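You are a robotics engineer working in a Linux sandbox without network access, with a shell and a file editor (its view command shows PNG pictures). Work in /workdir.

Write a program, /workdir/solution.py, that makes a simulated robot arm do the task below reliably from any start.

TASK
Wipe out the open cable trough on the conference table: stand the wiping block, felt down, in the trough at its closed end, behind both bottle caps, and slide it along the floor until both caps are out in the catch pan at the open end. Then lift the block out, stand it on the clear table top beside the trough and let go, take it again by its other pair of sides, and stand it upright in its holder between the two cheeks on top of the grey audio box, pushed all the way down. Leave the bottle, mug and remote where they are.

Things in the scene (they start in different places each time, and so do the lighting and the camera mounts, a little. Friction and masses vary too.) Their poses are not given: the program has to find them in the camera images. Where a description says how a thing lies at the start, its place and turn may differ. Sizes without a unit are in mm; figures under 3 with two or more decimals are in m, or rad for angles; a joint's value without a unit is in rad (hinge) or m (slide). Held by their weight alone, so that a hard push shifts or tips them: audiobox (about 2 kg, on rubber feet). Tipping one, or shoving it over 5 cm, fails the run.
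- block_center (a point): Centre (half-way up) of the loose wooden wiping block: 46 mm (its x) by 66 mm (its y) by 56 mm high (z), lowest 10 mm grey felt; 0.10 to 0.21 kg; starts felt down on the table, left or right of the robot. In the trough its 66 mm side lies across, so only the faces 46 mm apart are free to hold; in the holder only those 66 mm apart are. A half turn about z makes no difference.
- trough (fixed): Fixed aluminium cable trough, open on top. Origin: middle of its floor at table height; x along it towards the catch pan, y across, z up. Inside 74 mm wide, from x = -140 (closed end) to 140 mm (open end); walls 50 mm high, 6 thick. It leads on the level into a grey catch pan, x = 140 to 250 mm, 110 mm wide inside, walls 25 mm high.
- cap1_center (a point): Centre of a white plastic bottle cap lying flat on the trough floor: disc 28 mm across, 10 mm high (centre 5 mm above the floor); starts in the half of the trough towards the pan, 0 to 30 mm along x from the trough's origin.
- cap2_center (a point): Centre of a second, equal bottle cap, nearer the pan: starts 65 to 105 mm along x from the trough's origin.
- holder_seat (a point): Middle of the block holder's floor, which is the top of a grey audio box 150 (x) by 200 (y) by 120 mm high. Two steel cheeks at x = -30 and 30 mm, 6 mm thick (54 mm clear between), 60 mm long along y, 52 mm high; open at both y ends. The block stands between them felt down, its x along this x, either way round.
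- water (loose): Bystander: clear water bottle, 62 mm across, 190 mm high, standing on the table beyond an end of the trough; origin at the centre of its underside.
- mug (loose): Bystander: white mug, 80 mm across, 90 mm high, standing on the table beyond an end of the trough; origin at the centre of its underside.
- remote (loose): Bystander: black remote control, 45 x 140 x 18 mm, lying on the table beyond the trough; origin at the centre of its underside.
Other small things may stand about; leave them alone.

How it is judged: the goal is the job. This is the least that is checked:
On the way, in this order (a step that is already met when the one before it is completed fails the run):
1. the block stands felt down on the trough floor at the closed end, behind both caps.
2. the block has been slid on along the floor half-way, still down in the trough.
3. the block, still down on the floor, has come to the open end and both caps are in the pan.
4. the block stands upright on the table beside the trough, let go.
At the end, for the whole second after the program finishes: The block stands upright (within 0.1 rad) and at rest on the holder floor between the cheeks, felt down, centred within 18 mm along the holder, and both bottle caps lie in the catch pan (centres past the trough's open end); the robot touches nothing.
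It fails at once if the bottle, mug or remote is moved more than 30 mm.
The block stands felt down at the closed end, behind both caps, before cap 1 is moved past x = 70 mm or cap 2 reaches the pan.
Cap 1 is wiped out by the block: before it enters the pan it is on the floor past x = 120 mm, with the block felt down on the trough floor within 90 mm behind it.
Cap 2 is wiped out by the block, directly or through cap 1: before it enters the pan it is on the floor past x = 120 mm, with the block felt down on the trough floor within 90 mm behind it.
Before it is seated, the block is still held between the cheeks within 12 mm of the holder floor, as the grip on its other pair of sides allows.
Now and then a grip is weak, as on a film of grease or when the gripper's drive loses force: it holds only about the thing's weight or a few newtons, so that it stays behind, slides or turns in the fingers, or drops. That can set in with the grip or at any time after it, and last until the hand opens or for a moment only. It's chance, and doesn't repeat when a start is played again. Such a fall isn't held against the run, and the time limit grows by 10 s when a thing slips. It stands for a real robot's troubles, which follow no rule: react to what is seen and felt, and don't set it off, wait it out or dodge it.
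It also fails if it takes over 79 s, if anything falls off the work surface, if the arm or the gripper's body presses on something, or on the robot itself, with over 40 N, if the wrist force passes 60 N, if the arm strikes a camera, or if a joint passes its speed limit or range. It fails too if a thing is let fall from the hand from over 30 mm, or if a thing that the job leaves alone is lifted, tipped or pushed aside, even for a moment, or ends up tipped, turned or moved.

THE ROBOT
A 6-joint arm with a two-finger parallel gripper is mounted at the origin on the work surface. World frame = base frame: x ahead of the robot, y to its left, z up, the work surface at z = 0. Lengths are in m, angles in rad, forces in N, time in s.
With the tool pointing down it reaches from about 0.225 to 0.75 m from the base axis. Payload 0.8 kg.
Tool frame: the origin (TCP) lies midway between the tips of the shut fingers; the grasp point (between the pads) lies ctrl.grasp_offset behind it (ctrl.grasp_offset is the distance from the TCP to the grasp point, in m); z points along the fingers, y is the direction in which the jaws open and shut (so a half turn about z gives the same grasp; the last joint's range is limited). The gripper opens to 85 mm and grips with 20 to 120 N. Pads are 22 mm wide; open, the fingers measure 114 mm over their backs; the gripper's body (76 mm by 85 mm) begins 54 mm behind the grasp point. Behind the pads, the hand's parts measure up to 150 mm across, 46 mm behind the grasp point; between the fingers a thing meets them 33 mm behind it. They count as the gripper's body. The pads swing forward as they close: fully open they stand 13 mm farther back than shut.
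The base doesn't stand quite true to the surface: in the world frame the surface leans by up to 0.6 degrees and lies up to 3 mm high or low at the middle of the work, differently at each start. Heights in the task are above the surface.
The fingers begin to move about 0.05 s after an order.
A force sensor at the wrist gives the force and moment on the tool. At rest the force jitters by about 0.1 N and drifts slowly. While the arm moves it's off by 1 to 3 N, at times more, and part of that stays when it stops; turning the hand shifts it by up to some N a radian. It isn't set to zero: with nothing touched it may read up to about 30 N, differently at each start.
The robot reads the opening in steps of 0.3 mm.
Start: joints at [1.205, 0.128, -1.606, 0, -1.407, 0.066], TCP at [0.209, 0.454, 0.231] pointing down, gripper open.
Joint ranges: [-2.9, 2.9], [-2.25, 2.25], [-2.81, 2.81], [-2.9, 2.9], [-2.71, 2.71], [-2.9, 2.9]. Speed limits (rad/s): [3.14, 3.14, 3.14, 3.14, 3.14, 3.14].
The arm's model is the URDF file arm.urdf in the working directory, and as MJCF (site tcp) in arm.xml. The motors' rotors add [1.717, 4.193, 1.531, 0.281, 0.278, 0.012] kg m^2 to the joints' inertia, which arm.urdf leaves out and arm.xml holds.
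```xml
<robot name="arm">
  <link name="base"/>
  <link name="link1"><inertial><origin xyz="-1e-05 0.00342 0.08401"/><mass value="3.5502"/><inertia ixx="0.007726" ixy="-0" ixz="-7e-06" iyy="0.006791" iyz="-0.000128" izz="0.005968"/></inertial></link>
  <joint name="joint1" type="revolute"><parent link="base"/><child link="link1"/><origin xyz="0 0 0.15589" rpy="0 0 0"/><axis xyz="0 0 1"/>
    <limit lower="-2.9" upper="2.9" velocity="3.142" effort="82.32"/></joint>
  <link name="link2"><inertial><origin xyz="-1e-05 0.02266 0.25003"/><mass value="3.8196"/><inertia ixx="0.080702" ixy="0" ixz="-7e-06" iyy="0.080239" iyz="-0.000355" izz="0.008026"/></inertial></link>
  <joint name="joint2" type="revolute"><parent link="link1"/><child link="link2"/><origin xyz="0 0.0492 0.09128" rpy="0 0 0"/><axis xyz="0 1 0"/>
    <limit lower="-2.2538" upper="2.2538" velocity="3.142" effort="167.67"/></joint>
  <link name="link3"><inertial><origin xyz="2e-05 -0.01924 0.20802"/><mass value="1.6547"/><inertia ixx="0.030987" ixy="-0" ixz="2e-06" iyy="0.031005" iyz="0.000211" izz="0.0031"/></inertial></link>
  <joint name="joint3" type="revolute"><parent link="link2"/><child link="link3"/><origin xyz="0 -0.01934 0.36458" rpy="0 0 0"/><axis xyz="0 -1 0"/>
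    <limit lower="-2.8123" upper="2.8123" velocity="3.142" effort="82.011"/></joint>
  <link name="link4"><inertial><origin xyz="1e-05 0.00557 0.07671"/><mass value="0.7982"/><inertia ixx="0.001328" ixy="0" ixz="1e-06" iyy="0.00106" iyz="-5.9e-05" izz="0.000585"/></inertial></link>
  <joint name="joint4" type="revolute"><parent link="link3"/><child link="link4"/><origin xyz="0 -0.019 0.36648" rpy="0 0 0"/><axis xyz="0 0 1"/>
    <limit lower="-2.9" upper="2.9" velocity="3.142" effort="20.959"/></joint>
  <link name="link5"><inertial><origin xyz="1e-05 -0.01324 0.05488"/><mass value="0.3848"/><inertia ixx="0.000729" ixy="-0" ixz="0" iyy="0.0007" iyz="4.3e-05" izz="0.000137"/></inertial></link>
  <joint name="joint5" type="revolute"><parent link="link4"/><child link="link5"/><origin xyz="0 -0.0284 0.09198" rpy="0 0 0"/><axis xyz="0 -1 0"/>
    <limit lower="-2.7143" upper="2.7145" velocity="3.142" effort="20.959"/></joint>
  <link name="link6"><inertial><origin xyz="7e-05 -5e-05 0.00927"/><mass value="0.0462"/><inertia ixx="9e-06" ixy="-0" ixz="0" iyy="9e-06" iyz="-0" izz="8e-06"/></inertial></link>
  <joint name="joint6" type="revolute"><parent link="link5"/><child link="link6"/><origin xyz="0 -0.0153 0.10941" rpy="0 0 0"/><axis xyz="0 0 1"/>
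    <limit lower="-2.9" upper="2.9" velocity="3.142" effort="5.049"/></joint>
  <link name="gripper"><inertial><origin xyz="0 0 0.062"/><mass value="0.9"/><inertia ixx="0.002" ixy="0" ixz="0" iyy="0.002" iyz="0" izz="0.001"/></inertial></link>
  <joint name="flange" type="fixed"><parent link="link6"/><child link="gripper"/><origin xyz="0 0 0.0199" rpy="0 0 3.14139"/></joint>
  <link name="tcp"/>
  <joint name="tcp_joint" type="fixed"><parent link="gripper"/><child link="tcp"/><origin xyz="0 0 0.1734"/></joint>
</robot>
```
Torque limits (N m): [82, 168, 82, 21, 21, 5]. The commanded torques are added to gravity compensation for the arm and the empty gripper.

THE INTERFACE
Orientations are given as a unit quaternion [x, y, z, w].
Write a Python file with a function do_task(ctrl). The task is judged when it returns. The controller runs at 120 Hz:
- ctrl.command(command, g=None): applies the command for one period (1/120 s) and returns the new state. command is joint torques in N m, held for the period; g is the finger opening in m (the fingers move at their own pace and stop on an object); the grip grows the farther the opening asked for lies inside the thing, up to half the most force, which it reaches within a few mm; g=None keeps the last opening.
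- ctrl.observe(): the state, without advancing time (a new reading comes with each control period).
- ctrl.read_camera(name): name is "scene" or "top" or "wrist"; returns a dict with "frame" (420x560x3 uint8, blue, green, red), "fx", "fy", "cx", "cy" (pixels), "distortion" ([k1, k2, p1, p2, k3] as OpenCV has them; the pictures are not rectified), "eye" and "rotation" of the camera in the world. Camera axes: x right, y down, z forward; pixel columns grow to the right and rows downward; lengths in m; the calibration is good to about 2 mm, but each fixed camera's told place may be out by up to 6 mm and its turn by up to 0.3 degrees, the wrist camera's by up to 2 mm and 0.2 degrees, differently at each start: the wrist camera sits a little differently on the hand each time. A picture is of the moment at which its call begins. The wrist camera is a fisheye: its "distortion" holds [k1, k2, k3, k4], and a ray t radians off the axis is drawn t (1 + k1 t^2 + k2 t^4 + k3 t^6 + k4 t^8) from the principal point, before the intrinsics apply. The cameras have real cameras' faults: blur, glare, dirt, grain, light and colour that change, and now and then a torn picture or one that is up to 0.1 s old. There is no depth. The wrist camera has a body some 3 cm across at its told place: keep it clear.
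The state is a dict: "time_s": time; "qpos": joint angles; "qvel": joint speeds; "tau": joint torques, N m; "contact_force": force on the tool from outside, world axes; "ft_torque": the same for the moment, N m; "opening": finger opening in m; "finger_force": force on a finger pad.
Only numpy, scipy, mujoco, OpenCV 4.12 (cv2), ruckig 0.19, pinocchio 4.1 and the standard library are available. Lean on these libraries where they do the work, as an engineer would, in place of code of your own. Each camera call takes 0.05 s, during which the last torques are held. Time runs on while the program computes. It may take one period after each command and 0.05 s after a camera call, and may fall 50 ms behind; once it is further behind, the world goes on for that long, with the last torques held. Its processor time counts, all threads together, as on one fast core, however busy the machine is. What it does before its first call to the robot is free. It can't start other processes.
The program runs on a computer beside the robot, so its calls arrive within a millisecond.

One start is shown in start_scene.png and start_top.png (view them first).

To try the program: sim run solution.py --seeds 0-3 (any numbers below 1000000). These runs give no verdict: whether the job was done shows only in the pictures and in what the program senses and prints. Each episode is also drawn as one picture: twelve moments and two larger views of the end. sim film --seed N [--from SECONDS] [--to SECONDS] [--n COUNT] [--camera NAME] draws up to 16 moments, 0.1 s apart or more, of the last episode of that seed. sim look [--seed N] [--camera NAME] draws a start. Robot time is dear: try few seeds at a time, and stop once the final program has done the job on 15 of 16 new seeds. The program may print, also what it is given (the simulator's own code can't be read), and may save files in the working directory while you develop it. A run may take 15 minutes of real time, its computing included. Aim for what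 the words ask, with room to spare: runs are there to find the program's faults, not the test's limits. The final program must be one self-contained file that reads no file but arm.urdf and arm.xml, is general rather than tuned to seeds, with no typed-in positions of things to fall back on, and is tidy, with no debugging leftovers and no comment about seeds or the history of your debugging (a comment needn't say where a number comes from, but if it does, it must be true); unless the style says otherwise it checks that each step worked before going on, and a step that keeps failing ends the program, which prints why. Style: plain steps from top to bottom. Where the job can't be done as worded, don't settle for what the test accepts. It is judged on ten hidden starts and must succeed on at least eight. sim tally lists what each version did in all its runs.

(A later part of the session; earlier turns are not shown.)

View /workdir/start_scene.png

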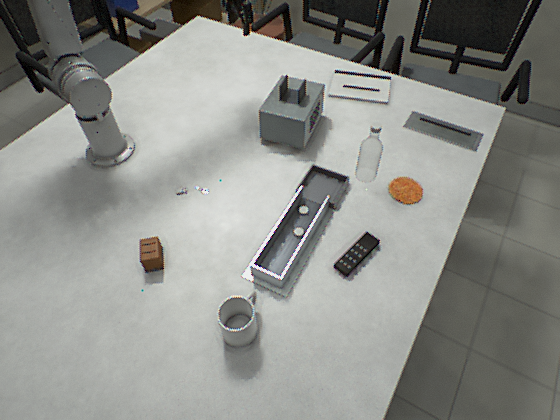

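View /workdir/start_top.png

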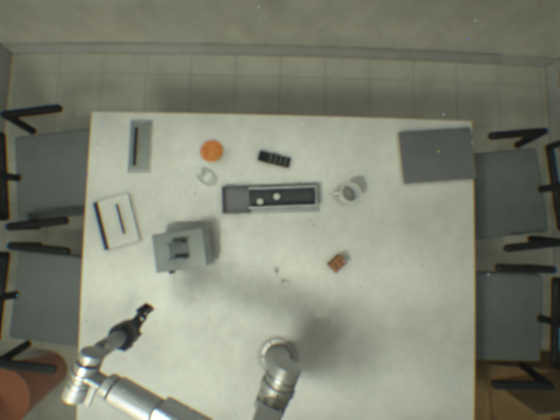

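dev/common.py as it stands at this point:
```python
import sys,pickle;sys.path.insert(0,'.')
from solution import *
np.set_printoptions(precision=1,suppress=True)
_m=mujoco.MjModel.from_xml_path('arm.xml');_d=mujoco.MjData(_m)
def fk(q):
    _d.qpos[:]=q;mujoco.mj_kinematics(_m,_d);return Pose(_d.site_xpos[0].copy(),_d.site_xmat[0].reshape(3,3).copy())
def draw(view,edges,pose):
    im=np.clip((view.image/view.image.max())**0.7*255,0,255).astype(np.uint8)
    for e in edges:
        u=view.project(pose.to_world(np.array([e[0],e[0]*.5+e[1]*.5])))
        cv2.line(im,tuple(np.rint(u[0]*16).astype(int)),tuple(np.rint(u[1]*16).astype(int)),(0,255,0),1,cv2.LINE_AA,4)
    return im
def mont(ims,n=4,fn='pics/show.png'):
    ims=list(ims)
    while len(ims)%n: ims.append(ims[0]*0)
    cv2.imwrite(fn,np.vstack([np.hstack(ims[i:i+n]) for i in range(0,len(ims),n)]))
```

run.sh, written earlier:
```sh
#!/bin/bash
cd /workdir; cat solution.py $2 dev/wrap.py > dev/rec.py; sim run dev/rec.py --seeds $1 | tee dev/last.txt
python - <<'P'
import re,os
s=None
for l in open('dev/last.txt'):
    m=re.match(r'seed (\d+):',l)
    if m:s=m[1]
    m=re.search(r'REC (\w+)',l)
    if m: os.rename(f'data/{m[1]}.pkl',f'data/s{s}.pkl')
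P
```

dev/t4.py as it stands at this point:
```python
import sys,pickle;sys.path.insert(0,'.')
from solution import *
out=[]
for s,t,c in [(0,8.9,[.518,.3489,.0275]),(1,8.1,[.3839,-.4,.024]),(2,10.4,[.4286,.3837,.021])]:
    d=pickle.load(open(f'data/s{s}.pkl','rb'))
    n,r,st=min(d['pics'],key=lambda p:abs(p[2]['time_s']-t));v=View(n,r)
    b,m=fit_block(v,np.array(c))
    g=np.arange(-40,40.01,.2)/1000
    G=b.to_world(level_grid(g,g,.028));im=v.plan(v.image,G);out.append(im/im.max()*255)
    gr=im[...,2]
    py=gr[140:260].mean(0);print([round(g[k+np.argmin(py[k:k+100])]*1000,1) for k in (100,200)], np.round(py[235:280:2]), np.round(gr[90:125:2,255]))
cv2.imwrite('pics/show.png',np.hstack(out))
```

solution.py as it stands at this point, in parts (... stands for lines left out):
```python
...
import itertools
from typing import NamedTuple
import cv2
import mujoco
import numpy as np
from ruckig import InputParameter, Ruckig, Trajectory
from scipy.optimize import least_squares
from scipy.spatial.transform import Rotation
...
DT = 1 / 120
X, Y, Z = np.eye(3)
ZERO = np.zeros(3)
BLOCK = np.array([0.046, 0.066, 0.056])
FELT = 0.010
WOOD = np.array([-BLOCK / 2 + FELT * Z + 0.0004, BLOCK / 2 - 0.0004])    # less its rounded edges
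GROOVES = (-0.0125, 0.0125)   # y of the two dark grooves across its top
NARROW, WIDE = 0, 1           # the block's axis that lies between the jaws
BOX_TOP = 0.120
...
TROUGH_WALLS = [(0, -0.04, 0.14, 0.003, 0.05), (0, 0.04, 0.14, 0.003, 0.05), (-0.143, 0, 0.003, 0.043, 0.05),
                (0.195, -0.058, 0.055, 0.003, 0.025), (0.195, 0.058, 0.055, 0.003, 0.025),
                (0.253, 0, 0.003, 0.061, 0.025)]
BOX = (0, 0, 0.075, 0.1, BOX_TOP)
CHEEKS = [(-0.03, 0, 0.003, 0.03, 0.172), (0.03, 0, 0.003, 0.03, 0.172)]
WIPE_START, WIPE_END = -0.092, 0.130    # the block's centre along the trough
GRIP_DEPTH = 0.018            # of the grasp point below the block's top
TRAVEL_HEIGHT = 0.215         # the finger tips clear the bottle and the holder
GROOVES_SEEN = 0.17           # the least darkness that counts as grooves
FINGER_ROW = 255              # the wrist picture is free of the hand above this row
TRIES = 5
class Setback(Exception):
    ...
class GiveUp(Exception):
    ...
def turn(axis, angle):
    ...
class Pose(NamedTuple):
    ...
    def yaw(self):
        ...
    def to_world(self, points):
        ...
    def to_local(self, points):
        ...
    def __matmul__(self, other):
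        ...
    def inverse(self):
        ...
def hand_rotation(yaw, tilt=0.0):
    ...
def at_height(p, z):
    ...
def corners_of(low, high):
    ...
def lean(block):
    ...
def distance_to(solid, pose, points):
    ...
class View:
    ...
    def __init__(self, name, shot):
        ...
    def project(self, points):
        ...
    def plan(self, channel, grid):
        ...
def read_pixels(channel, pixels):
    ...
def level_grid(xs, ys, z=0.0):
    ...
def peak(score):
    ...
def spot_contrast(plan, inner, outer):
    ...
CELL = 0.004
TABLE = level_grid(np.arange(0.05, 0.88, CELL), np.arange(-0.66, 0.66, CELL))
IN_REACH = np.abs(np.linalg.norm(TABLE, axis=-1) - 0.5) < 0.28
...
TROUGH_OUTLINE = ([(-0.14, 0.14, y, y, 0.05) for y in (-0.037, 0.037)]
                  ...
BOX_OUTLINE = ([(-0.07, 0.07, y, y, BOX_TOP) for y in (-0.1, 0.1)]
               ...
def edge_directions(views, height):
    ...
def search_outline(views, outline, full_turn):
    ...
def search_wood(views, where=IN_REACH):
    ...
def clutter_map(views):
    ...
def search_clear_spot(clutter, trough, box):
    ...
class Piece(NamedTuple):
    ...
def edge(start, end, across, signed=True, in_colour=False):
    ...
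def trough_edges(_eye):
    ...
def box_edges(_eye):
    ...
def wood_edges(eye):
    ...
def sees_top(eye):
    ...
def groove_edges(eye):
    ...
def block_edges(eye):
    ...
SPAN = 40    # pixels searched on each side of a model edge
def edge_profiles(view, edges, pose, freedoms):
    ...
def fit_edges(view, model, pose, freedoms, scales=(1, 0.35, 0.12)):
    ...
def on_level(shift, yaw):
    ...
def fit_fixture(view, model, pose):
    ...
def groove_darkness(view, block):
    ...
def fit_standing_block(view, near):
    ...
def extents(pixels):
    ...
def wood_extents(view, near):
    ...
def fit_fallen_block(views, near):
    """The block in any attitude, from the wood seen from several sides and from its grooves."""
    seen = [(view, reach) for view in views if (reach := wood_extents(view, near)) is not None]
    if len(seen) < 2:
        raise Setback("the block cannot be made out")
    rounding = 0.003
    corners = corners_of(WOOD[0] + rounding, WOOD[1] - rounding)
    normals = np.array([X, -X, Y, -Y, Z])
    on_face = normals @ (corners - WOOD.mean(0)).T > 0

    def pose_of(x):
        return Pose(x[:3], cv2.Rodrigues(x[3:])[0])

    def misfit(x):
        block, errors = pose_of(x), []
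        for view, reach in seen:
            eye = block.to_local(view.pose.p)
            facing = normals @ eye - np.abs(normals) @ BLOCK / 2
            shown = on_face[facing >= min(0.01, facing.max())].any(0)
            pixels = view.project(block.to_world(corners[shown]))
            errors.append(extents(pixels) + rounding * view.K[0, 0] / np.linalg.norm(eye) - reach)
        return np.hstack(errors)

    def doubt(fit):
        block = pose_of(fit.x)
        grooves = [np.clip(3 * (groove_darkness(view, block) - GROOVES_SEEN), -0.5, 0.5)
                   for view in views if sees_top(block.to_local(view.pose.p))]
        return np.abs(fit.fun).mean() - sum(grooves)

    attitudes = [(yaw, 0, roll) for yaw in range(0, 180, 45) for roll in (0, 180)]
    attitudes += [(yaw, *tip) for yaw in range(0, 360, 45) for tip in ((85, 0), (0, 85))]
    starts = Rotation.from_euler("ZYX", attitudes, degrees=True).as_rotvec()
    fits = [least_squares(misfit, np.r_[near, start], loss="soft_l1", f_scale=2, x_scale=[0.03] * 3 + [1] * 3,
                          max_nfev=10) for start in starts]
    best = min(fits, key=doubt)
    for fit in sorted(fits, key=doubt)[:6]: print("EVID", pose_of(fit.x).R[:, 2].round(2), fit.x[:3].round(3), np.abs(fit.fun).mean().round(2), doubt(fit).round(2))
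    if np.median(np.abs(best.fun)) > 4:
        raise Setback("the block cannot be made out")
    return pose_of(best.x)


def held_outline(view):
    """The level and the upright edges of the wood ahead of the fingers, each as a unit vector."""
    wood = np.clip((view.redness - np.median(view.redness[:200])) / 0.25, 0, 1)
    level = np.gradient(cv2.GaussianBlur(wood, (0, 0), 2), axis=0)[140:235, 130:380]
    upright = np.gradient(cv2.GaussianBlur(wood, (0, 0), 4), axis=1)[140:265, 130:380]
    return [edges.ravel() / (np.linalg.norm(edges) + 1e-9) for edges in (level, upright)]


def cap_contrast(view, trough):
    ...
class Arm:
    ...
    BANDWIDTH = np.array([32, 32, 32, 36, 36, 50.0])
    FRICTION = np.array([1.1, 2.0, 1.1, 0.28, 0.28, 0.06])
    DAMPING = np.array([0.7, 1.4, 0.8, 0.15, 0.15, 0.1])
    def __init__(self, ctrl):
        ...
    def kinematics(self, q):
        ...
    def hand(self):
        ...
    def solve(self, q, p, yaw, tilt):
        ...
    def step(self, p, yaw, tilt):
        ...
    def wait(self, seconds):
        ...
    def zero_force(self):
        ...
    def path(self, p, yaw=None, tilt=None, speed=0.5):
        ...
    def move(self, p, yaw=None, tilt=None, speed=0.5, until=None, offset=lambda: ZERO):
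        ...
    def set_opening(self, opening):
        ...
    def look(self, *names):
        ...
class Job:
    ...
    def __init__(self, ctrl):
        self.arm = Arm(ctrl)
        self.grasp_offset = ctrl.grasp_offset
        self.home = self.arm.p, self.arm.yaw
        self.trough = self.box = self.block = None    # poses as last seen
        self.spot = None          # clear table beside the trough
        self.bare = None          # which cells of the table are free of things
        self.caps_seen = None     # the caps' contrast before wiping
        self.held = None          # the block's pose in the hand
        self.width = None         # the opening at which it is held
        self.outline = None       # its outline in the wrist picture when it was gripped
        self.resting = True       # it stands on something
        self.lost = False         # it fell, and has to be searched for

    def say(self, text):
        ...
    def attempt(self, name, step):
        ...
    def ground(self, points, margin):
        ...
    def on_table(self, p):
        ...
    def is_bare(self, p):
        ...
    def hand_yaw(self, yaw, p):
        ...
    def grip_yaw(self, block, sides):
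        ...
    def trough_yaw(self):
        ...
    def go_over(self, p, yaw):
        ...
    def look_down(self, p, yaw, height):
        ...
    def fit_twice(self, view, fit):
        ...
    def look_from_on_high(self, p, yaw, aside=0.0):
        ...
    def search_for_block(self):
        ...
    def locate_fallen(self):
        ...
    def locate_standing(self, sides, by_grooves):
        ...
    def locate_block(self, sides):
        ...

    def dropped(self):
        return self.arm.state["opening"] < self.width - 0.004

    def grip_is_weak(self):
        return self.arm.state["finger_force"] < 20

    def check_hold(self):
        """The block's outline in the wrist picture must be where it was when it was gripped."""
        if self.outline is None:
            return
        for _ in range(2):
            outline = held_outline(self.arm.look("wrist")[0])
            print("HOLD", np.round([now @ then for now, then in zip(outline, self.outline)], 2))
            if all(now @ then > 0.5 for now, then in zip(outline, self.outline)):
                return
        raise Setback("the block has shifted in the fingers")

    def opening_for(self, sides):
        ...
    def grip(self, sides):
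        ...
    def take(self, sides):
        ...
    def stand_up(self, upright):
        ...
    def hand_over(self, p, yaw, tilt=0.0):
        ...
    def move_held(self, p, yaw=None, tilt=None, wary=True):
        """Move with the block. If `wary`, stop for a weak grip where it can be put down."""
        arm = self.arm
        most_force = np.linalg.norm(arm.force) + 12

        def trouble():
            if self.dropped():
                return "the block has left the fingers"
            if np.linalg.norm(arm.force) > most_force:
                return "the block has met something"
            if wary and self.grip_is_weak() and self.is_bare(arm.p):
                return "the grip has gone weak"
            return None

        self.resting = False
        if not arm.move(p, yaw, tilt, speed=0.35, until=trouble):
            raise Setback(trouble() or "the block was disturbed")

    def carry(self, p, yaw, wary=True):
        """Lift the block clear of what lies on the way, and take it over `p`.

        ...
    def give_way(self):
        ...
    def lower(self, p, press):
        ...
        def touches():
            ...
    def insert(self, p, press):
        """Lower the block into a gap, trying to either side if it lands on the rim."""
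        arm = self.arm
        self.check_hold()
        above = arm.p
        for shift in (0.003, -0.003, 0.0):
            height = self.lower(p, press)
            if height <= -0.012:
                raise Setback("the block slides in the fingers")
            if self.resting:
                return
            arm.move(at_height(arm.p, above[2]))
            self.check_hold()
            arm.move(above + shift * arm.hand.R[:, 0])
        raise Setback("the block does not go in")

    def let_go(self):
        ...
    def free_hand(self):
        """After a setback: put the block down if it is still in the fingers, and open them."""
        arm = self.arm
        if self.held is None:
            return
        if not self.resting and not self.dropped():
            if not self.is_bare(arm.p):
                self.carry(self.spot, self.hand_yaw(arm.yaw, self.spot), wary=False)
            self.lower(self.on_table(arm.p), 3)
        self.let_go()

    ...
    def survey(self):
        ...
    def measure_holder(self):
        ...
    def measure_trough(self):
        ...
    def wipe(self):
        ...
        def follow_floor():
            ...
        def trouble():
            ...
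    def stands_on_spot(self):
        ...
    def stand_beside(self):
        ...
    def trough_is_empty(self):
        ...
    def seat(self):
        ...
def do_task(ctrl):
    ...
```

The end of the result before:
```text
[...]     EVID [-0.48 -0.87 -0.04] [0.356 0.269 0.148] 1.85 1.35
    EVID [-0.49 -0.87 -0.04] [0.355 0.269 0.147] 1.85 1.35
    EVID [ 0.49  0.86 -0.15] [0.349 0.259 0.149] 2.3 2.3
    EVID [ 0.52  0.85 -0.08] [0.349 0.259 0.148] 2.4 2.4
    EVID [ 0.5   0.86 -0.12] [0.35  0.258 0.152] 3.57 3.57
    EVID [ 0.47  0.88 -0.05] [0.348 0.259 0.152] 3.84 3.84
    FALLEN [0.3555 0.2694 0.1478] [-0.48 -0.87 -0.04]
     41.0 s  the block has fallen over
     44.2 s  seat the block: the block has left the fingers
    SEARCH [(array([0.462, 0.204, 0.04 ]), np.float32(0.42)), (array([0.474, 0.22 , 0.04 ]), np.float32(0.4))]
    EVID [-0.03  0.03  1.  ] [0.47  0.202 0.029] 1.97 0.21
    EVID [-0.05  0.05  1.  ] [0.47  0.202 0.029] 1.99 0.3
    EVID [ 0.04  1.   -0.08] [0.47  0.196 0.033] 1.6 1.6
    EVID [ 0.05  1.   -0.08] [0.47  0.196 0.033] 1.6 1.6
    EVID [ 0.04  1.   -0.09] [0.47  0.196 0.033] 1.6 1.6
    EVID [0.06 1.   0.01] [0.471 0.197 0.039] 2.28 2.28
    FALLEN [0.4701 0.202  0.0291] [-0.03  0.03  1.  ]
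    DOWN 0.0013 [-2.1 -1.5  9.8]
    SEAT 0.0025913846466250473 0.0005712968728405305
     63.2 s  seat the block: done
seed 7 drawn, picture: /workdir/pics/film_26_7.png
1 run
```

```bash
cd /workdir; sim film --seed 6 --from 45 --to 52.5 --n 12; sim film --seed 7 --from 42 --to 45 --n 12; python dev/show.py 7 41 46; ls -t pics | head -5
```

View /workdir/pics/plot.png

```text
picture: /workdir/pics/part_1_6.png
picture: /workdir/pics/part_2_7.png
part_2_7.png
part_1_6.png
film_26_7.png
film_25_6.png
a.png
Traceback (most recent call last):
  File "/workdir/dev/show.py", line 9, in <module>
    cv2.imwrite('pics/show.png',np.vstack([np.hstack(ims[i:i+4]) for i in range(0,len(ims),4)]))
                                ~~~~~~~~~^^^^^^^^^^^^^^^^^^^^^^^^^^^^^^^^^^^^^^^^^^^^^^^^^^^^^^
ValueError: need at least one array to concatenate
```

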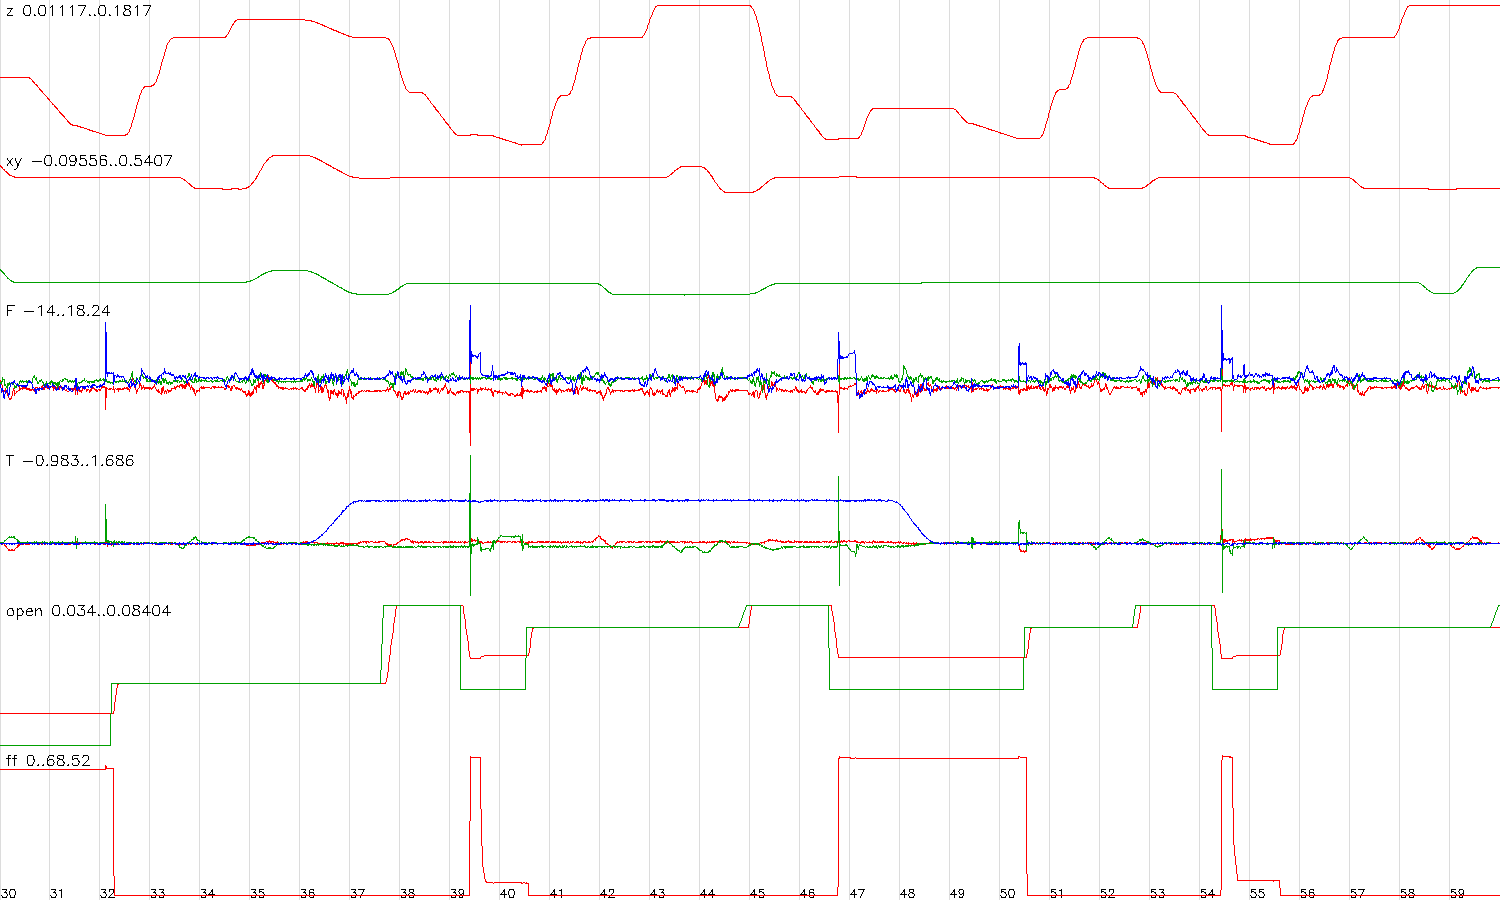

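```bash
cd /workdir; python dev/show.py 7 40 46
```

View /workdir/pics/plot.png

View /workdir/pics/part_1_6.png

View /workdir/pics/part_2_7.png

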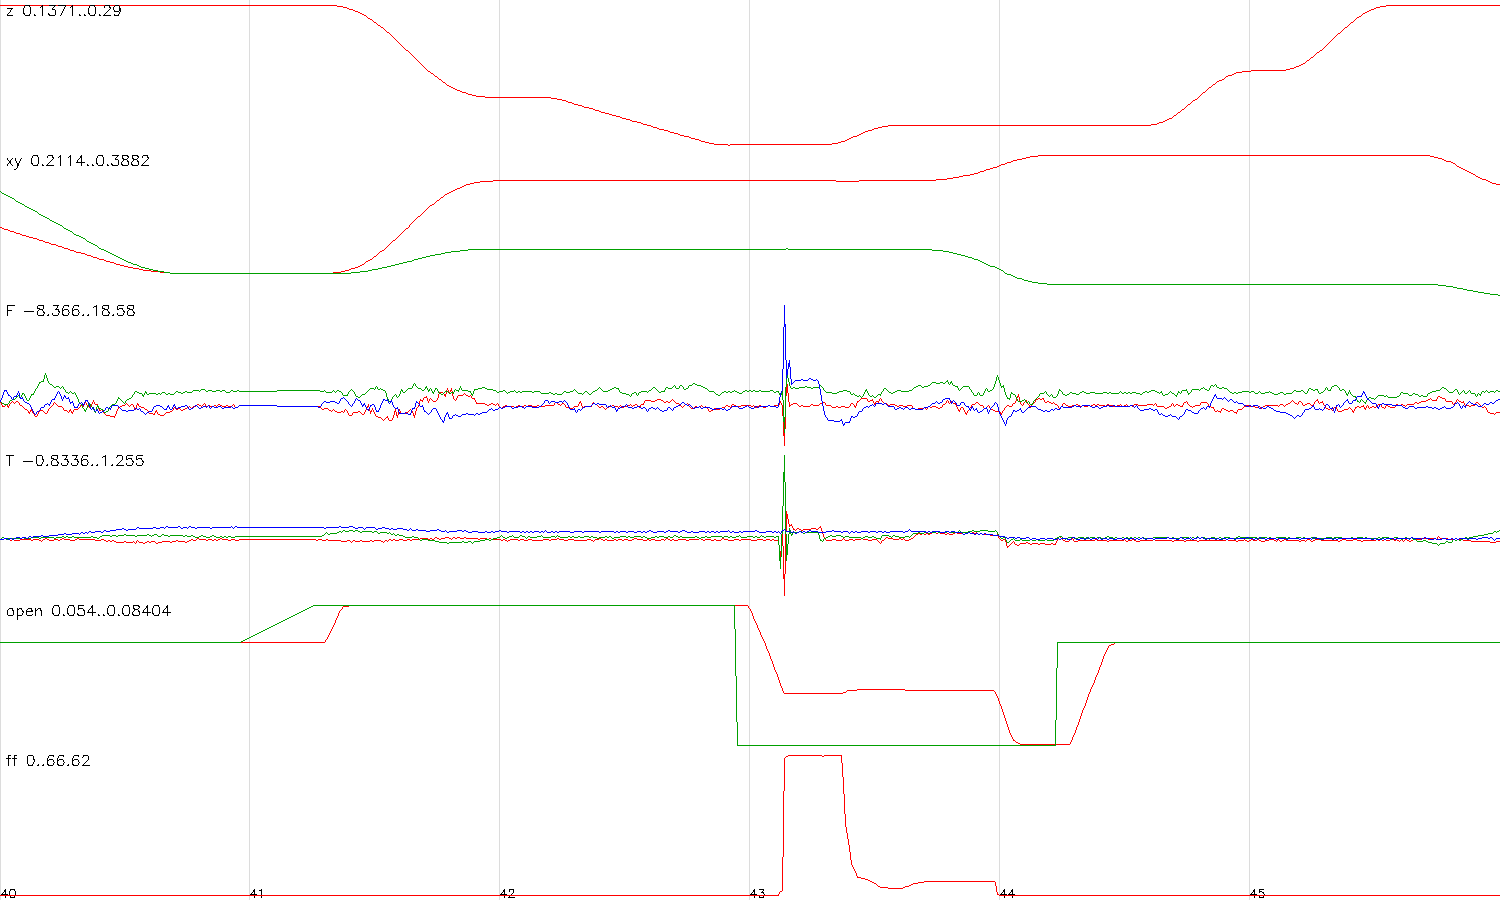

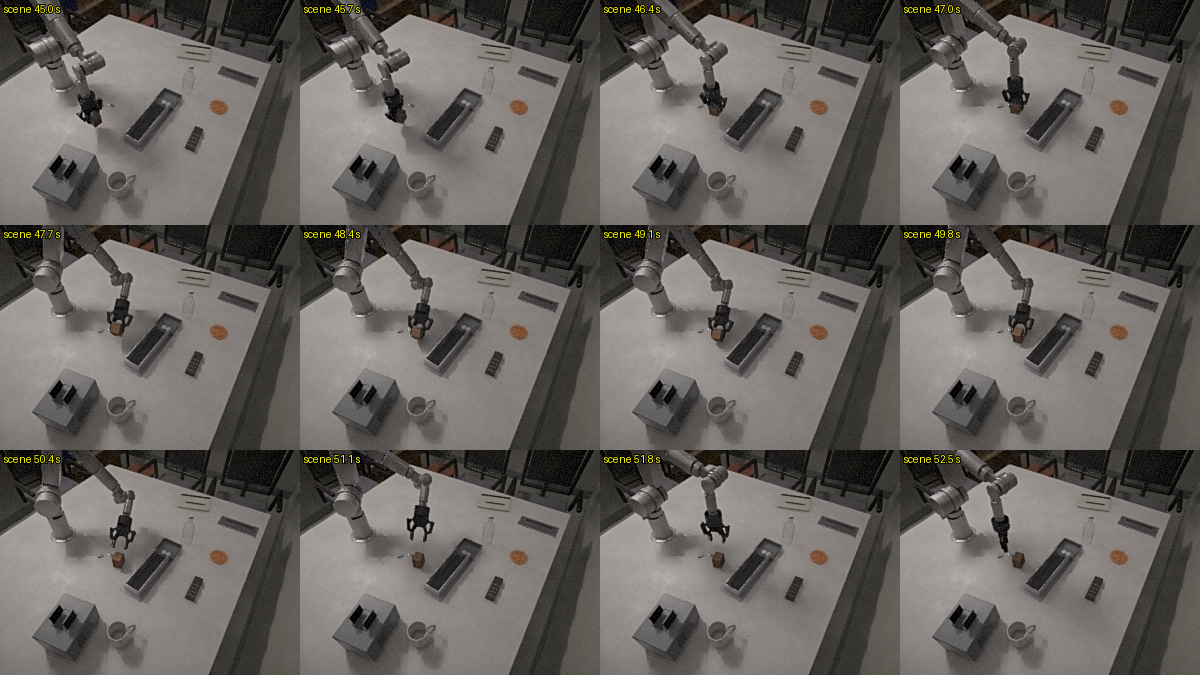

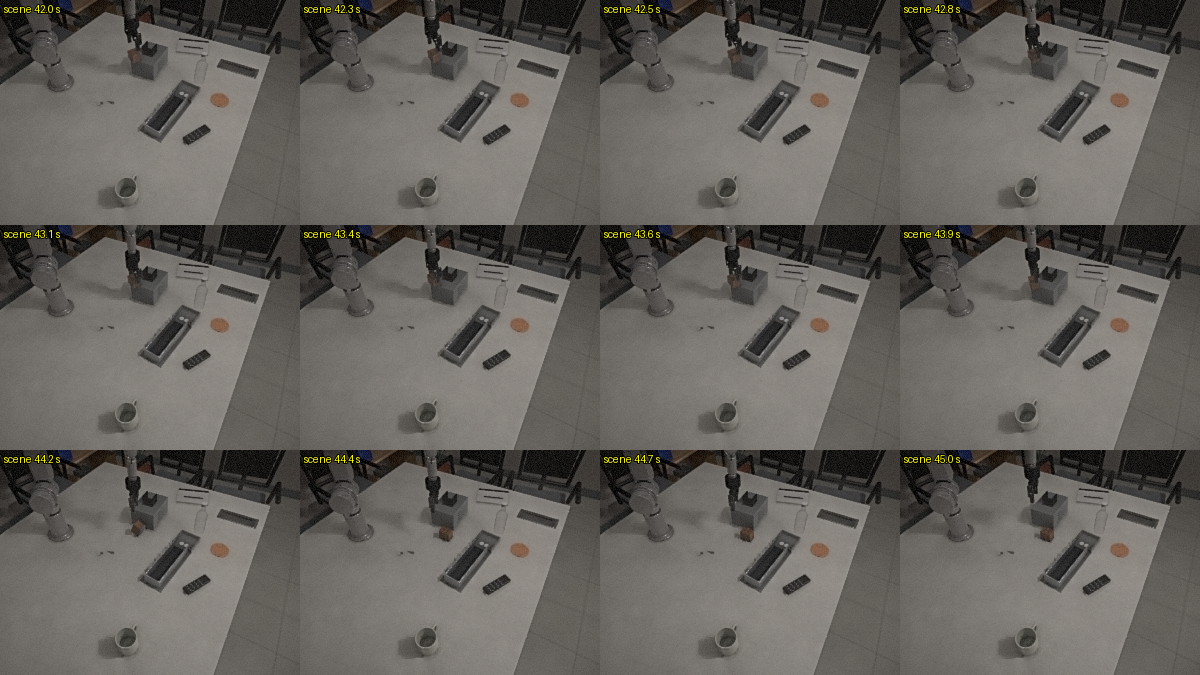

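```bash
cd /workdir; python - <<'E'
s=open('solution.py').read()
def rep(a,b):
    global s
    assert s.count(a)==1,a
    s=s.replace(a,b)
def cut(a,b,new):
    global s
    i=s.index(a);j=s.index(b,i);s=s[:i]+new+s[j:]
rep("if wary and self.grip_is_weak() and self.is_bare(arm.p):","if wary and self.grip_is_weak() and (self.over_last_rest() or self.is_bare(arm.p)):")
rep('''        self.resting = False
''','''        if self.resting:
            self.resting, self.last_rest = False, arm.p - self.hand_over(ZERO, arm.yaw, arm.tilt)
''')
rep('''    def check_hold(self):''','''    def over_last_rest(self):
        return np.linalg.norm((self.hand_over(self.last_rest, self.arm.yaw) - self.arm.p)[:2]) < 0.002

    def check_hold(self):''')
rep('''            if not self.is_bare(arm.p):
                self.carry(self.spot, self.hand_yaw(arm.yaw, self.spot), wary=False)
            self.lower(self.on_table(arm.p), 3)
''','''            if self.grip_is_weak() and self.over_last_rest():
                self.lower(self.last_rest, 3)
            else:
                if not self.is_bare(arm.p):
                    self.carry(self.spot, self.hand_yaw(arm.yaw, self.spot), wary=False)
                self.lower(self.on_table(arm.p), 3)
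''')
rep("        self.lost = False         #","        self.last_rest = None     # where it stood before it was lifted\n        self.lost = False         #")
cut("    fits = [least_squares(misfit","    best = min(fits",'''    centre = least_squares(lambda p: misfit(np.r_[p, ZERO]), near, x_scale=0.03, max_nfev=10).x
    fits = [least_squares(lambda step: misfit(start + step), np.zeros(6), loss="soft_l1", f_scale=3,
                          x_scale=[0.01] * 3 + [0.3] * 3, max_nfev=12) for start in starts]
''')
open('/tmp/alt.py','w').write(s)
E
python - <<'E'
s=open('/tmp/alt.py').read()
i=s.index("    def doubt(fit):");j=s.index("def held_outline")
s=s[:i]+'''    def settle(start):
        """The best fit near a first guess."""
        return start + least_squares(lambda step: misfit(start + step), np.zeros(6), loss="soft_l1", f_scale=3,
                                     x_scale=[0.01] * 3 + [0.3] * 3, max_nfev=12).x

    def doubt(x):
        grooves = [np.clip(3 * (groove_darkness(view, pose_of(x)) - GROOVES_SEEN), -0.5, 0.5)
                   for view in views if sees_top(pose_of(x).to_local(view.pose.p))]
        return np.abs(misfit(x)).mean() - sum(grooves)

    centre = least_squares(lambda p: misfit(np.r_[p, ZERO]), near, x_scale=0.03, max_nfev=10).x
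    attitudes = [(yaw, 0, roll) for yaw in range(0, 180, 45) for roll in (0, 180)]
    attitudes += [(yaw, *tip) for yaw in range(0, 360, 45) for tip in ((90, 0), (0, 90))]
    fits = [settle(np.r_[centre, start]) for start in Rotation.from_euler("ZYX", attitudes, degrees=True).as_rotvec()]
    best = min(fits, key=doubt)
    for x in sorted(fits, key=doubt)[:6]: print("EVID", pose_of(x).R[:, 2].round(2), x[:3].round(3), np.abs(misfit(x)).mean().round(2), doubt(x).round(2))
    if np.median(np.abs(misfit(best))) > 4:
        raise Setback("the block cannot be made out")
    return pose_of(best)


'''+s[j:]
open('/workdir/solution.py','w').write(s)
E
cat > dev/t11.py <<'E'
from common import *
import time
np.set_printoptions(precision=3)
for s,t,near in ((6,42.2,[.418,-.164,.04]),(6,59.8,[.43,-.024,.04]),(7,41.0,[.35,.27,.16])):
    P=[p for p in pickle.load(open(f'data/s{s}.pkl','rb'))['pics'] if p[2]['time_s']<t+.1][-4:]
    t0=time.process_time();fit_fallen_block([View(*p[:2]) for p in P],np.array(near));print(time.process_time()-t0)
E
python dev/t11.py; dev/run.sh 10-17 | grep -v -E "^    (ROUGH|REC)|drawn" | grep -v -E "FIT|HOLD|GROOVE|measure|survey"; grep -h -E "HOLD" dev/last.txt | tr -d '[]' | awk '{print ($2<$3?$2:$3)}' | sort -n | head -5; grep GROOVE dev/last.txt | sort | head -3; grep FIT dev/last.txt | awk '{print $NF}' | sort -n | head -5
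```

```text
EVID [-0.11  0.02 -0.99] [ 0.377 -0.144 -0.011] 4.08 4.08
EVID [ 0.13 -0.11 -0.99] [ 0.362 -0.136 -0.059] 6.92 6.92
EVID [ 0.11 -0.17 -0.98] [ 0.365 -0.134 -0.033] 6.95 6.95
EVID [-0.43  0.89  0.16] [ 0.379 -0.144 -0.057] 8.7 8.7
EVID [-0.18  0.98 -0.03] [ 0.376 -0.148 -0.068] 8.76 8.76
EVID [ 0.4   0.91 -0.14] [ 0.368 -0.143 -0.074] 9.37 9.37
0.21164746199999995
EVID [ 0.21 -0.98 -0.02] [ 0.426 -0.015  0.039] 1.06 1.06
EVID [ 0.21 -0.98 -0.02] [ 0.426 -0.015  0.039] 1.06 1.06
EVID [-0.22  0.97 -0.04] [ 0.429 -0.026  0.04 ] 1.91 1.91
EVID [-0.22  0.97 -0.05] [ 0.429 -0.026  0.04 ] 1.95 1.95
EVID [0.97 0.23 0.03] [ 0.423 -0.022  0.04 ] 1.94 2.36
EVID [0.97 0.23 0.03] [ 0.423 -0.022  0.04 ] 1.97 2.39
0.25036618599999994
EVID [-0.49 -0.87 -0.03] [0.355 0.269 0.147] 1.86 1.36
EVID [-0.49 -0.87 -0.03] [0.355 0.269 0.147] 1.86 1.36
EVID [ 0.48  0.87 -0.15] [0.349 0.259 0.149] 2.32 2.32
EVID [ 0.48  0.87 -0.15] [0.349 0.259 0.149] 2.32 2.32
EVID [ 0.51  0.86 -0.09] [0.349 0.259 0.148] 2.38 2.38
EVID [0.01 0.14 0.99] [0.352 0.263 0.143] 2.37 4.37
0.29271282199999993
seed 10: ran (37.83 s, 0.72 s of it while the program computed)
  peaks (forces smoothed over 0.04 s; joint_speed as a share of its limit): {'wrist_N': 6.85, 'joint_speed': 0.68}
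  printed:
    DOWN 0.0056 [-0.8 -0.1  5.5]
    SLID [ 0.    -0.     0.001] [-0.2 -0.8  5.6]
     18.8 s  wipe the trough: done
    DOWN 0.007 [-0.4 -0.2  5.2]
     24.2 s  stand the block beside it: done
    CAPS 0.29836524 1.0271648
    DOWN -0.002 [-1.3 -0.9  8.4]
    SEAT 0.0024351717047264958 0.0009291785697381632
     36.3 s  seat the block: done
seed 11: ran (38.68 s, 0.72 s of it while the program computed)
  peaks (forces smoothed over 0.04 s; joint_speed as a share of its limit): {'wrist_N': 9.16, 'joint_speed': 0.69}
  printed:
    DOWN 0.0004 [-0.9  0.8  5.4]
    SLID [ 0.     -0.     -0.0003] [-0.  -0.6  4.2]
     19.1 s  wipe the trough: done
    DOWN -0.0004 [-0.8  0.2  5.4]
     24.9 s  stand the block beside it: done
    CAPS 0.7153127 1.5435059
    DOWN 0.0003 [-2.  -0.8  9.8]
    SEAT 0.0024309380927247113 -0.00027841030035535743
     37.2 s  seat the block: done
seed 12: ran (64.51 s, 1.36 s of it while the program computed)
  peaks (forces smoothed over 0.04 s; joint_speed as a share of its limit): {'wrist_N': 10.93, 'joint_speed': 0.68}
  printed:
    DOWN 0.0029 [-1.   0.1  5.4]
    SLID [ 0.      0.     -0.0005] [-0.3 -0.5  4.7]
     20.8 s  wipe the trough: done
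    DOWN 0.0017 [-0.2  0.3  3.8]
     26.4 s  stand the block beside it: done
    CAPS 0.2516754 1.2282722
    DOWN -0.0003 [-1.8  1.2 10.6]
    SEARCH [(array([ 0.506, -0.284,  0.04 ]), np.float32(0.9)), (array([ 0.434, -0.272,  0.04 ]), np.float32(0.45))]
    EVID [-0.05 -0.01  1.  ] [ 0.505 -0.298  0.156] 1.93 0.6
    EVID [-0.05 -0.01  1.  ] [ 0.505 -0.298  0.156] 1.93 0.6
    EVID [1.   0.   0.04] [ 0.499 -0.298  0.16 ] 1.76 2.26
    EVID [ 0.99 -0.05 -0.09] [ 0.499 -0.298  0.166] 2.33 2.33
    EVID [ 1.   -0.06 -0.06] [ 0.499 -0.298  0.166] 2.36 2.36
    EVID [-1.    0.   -0.01] [ 0.511 -0.298  0.16 ] 2.12 2.62
    FALLEN [ 0.5049 -0.2977  0.1558] [-0.05 -0.01  1.  ]
    SEAT -0.0001254087825116666 -0.0008409825854396601
     47.1 s  seat the block: the block does not sit in the holder
    DOWN -0.0008 [-1.5  1.4 10. ]
    SEARCH [(array([ 0.478, -0.284,  0.04 ]), np.float32(0.82)), (array([ 0.438, -0.272,  0.04 ]), np.float32(0.45))]
    EVID [-0.08 -0.02  1.  ] [ 0.506 -0.298  0.156] 1.76 0.64
    EVID [-0.1  -0.01  1.  ] [ 0.506 -0.298  0.156] 1.78 0.66
    EVID [ 0.49 -0.02  0.87] [ 0.501 -0.297  0.16 ] 2.78 1.87
    EVID [ 1.   -0.    0.09] [ 0.5   -0.298  0.16 ] 1.7 2.2
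    EVID [ 1.   -0.    0.09] [ 0.5   -0.298  0.16 ] 1.7 2.2
    EVID [ 1.   -0.06 -0.02] [ 0.499 -0.298  0.165] 2.27 2.27
    FALLEN [ 0.5056 -0.2975  0.1556] [-0.08 -0.02  1.  ]
    SEAT -0.0002402088115067167 -0.0005562512281157242
     63.0 s  seat the block: done
seed 13: ran (39.68 s, 0.72 s of it while the program computed)
  peaks (forces smoothed over 0.04 s; joint_speed as a share of its limit): {'wrist_N': 8.78, 'joint_speed': 0.69}
  printed:
    DOWN -0.0024 [-0.8 -0.1  5.6]
    SLID [0.     0.     0.0007] [-0.1 -0.5  4.7]
     19.1 s  wipe the trough: done
    DOWN -0.001 [-0.9 -0.1  5.5]
     24.8 s  stand the block beside it: done
    CAPS 0.2002335 0.79895955
    DOWN -0.0051 [-0.9  1.3  9.5]
    SEAT -0.0027754369619377934 0.0007485243616807344
     38.2 s  seat the block: done
seed 14: ran (46.25 s, 0.72 s of it while the program computed)
  peaks (forces smoothed over 0.04 s; joint_speed as a share of its limit): {'wrist_N': 8.54, 'joint_speed': 0.68}
  printed:
    DOWN 0.0002 [-1.8  0.1  6.3]
    SLID [ 0.      0.     -0.0004] [ 0.3 -0.7  5.2]
     18.6 s  wipe the trough: done
    DOWN -0.0005 [-0.6  0.   4. ]
     24.4 s  stand the block beside it: done
    CAPS 0.3101788 0.9667232
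    DOWN -0.012 [0.2 1.1 4.3]
     35.8 s  seat the block: the block slides in the fingers
    DOWN -0.0007 [-2.  -0.6  9.2]
    SEAT 0.004330422264091834 1.2428077419784629e-05
     44.8 s  seat the block: done
seed 15: ran (52.33 s, 0.73 s of it while the program computed)
  peaks (forces smoothed over 0.04 s; joint_speed as a share of its limit): {'wrist_N': 11.12, 'joint_speed': 0.68}
  printed:
    DOWN 0.0009 [-0.7  0.2  5.3]
    SLID [0.     0.     0.0022] [-0.2 -0.4  4.8]
     19.9 s  wipe the trough: done
    DOWN 0.0015 [-0.9  0.3  5.8]
     25.5 s  stand the block beside it: done
    CAPS 0.515659 0.9158922
     27.1 s  a cap is still in the trough
    DOWN -0.012 [ 0.3 -0.4  2.5]
     36.5 s  wipe the trough: the block slides in the fingers
    DOWN -0.0007 [-0.8  0.3  6.8]
    SLID [ 0.     -0.      0.0023] [-1.  -1.2  5.4]
     43.7 s  wipe the trough: done
    DOWN 0.0002 [-0.2 -0.4  3.2]
     49.3 s  stand the block beside it: done
    CAPS 0.51555103 0.9158922
     50.8 s  a cap is still in the trough
     50.8 s  giving up: wiping does not clear the trough
seed 16: ran (41.1 s, 0.73 s of it while the program computed)
  peaks (forces smoothed over 0.04 s; joint_speed as a share of its limit): {'wrist_N': 9.52, 'joint_speed': 0.68}
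  printed:
    DOWN 0.0019 [-0.3  0.6  5.4]
    SLID [ 0.     -0.     -0.0007] [ 0.1 -0.2  5.6]
     21.6 s  wipe the trough: done
    DOWN 0.0018 [-0.7  0.   4. ]
     27.3 s  stand the block beside it: done
    CAPS 0.19590129 1.4688839
    DOWN -0.0032 [-0.8  2.1 10.1]
    SEAT 0.0029579165191760824 0.00046352087318341
     39.6 s  seat the block: done
seed 17: ran (45.31 s, 0.7 s of it while the program computed)
  peaks (forces smoothed over 0.04 s; joint_speed as a share of its limit): {'wrist_N': 6.22, 'joint_speed': 0.68}
  printed:
    DOWN 0.0008 [-0.5  0.7  5.5]
    SLID [ 0.    -0.     0.002] [ 0.1 -0.5  5.1]
     18.8 s  wipe the trough: done
    DOWN 0.0011 [-0.7  0.6  6.8]
     24.5 s  stand the block beside it: done
    CAPS 0.82568544 1.0902399
     26.0 s  a cap is still in the trough
    DOWN -0.0006 [-0.5 -0.2  5.5]
    SLID [ 0.     -0.      0.0021] [ 0.2 -0.7  5.2]
     36.5 s  wipe the trough: done
    DOWN -0.0002 [-0.3 -0.4  3.5]
     42.2 s  stand the block beside it: done
    CAPS 0.83923465 1.0902399
     43.8 s  a cap is still in the trough
     43.8 s  giving up: wiping does not clear the trough
8 run
0.58
0.59
0.62
0.63
0.72
    GROOVE 0.3
    GROOVE 0.35
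    GROOVE 0.36
0.51
0.57
0.6
0.61
0.61
```

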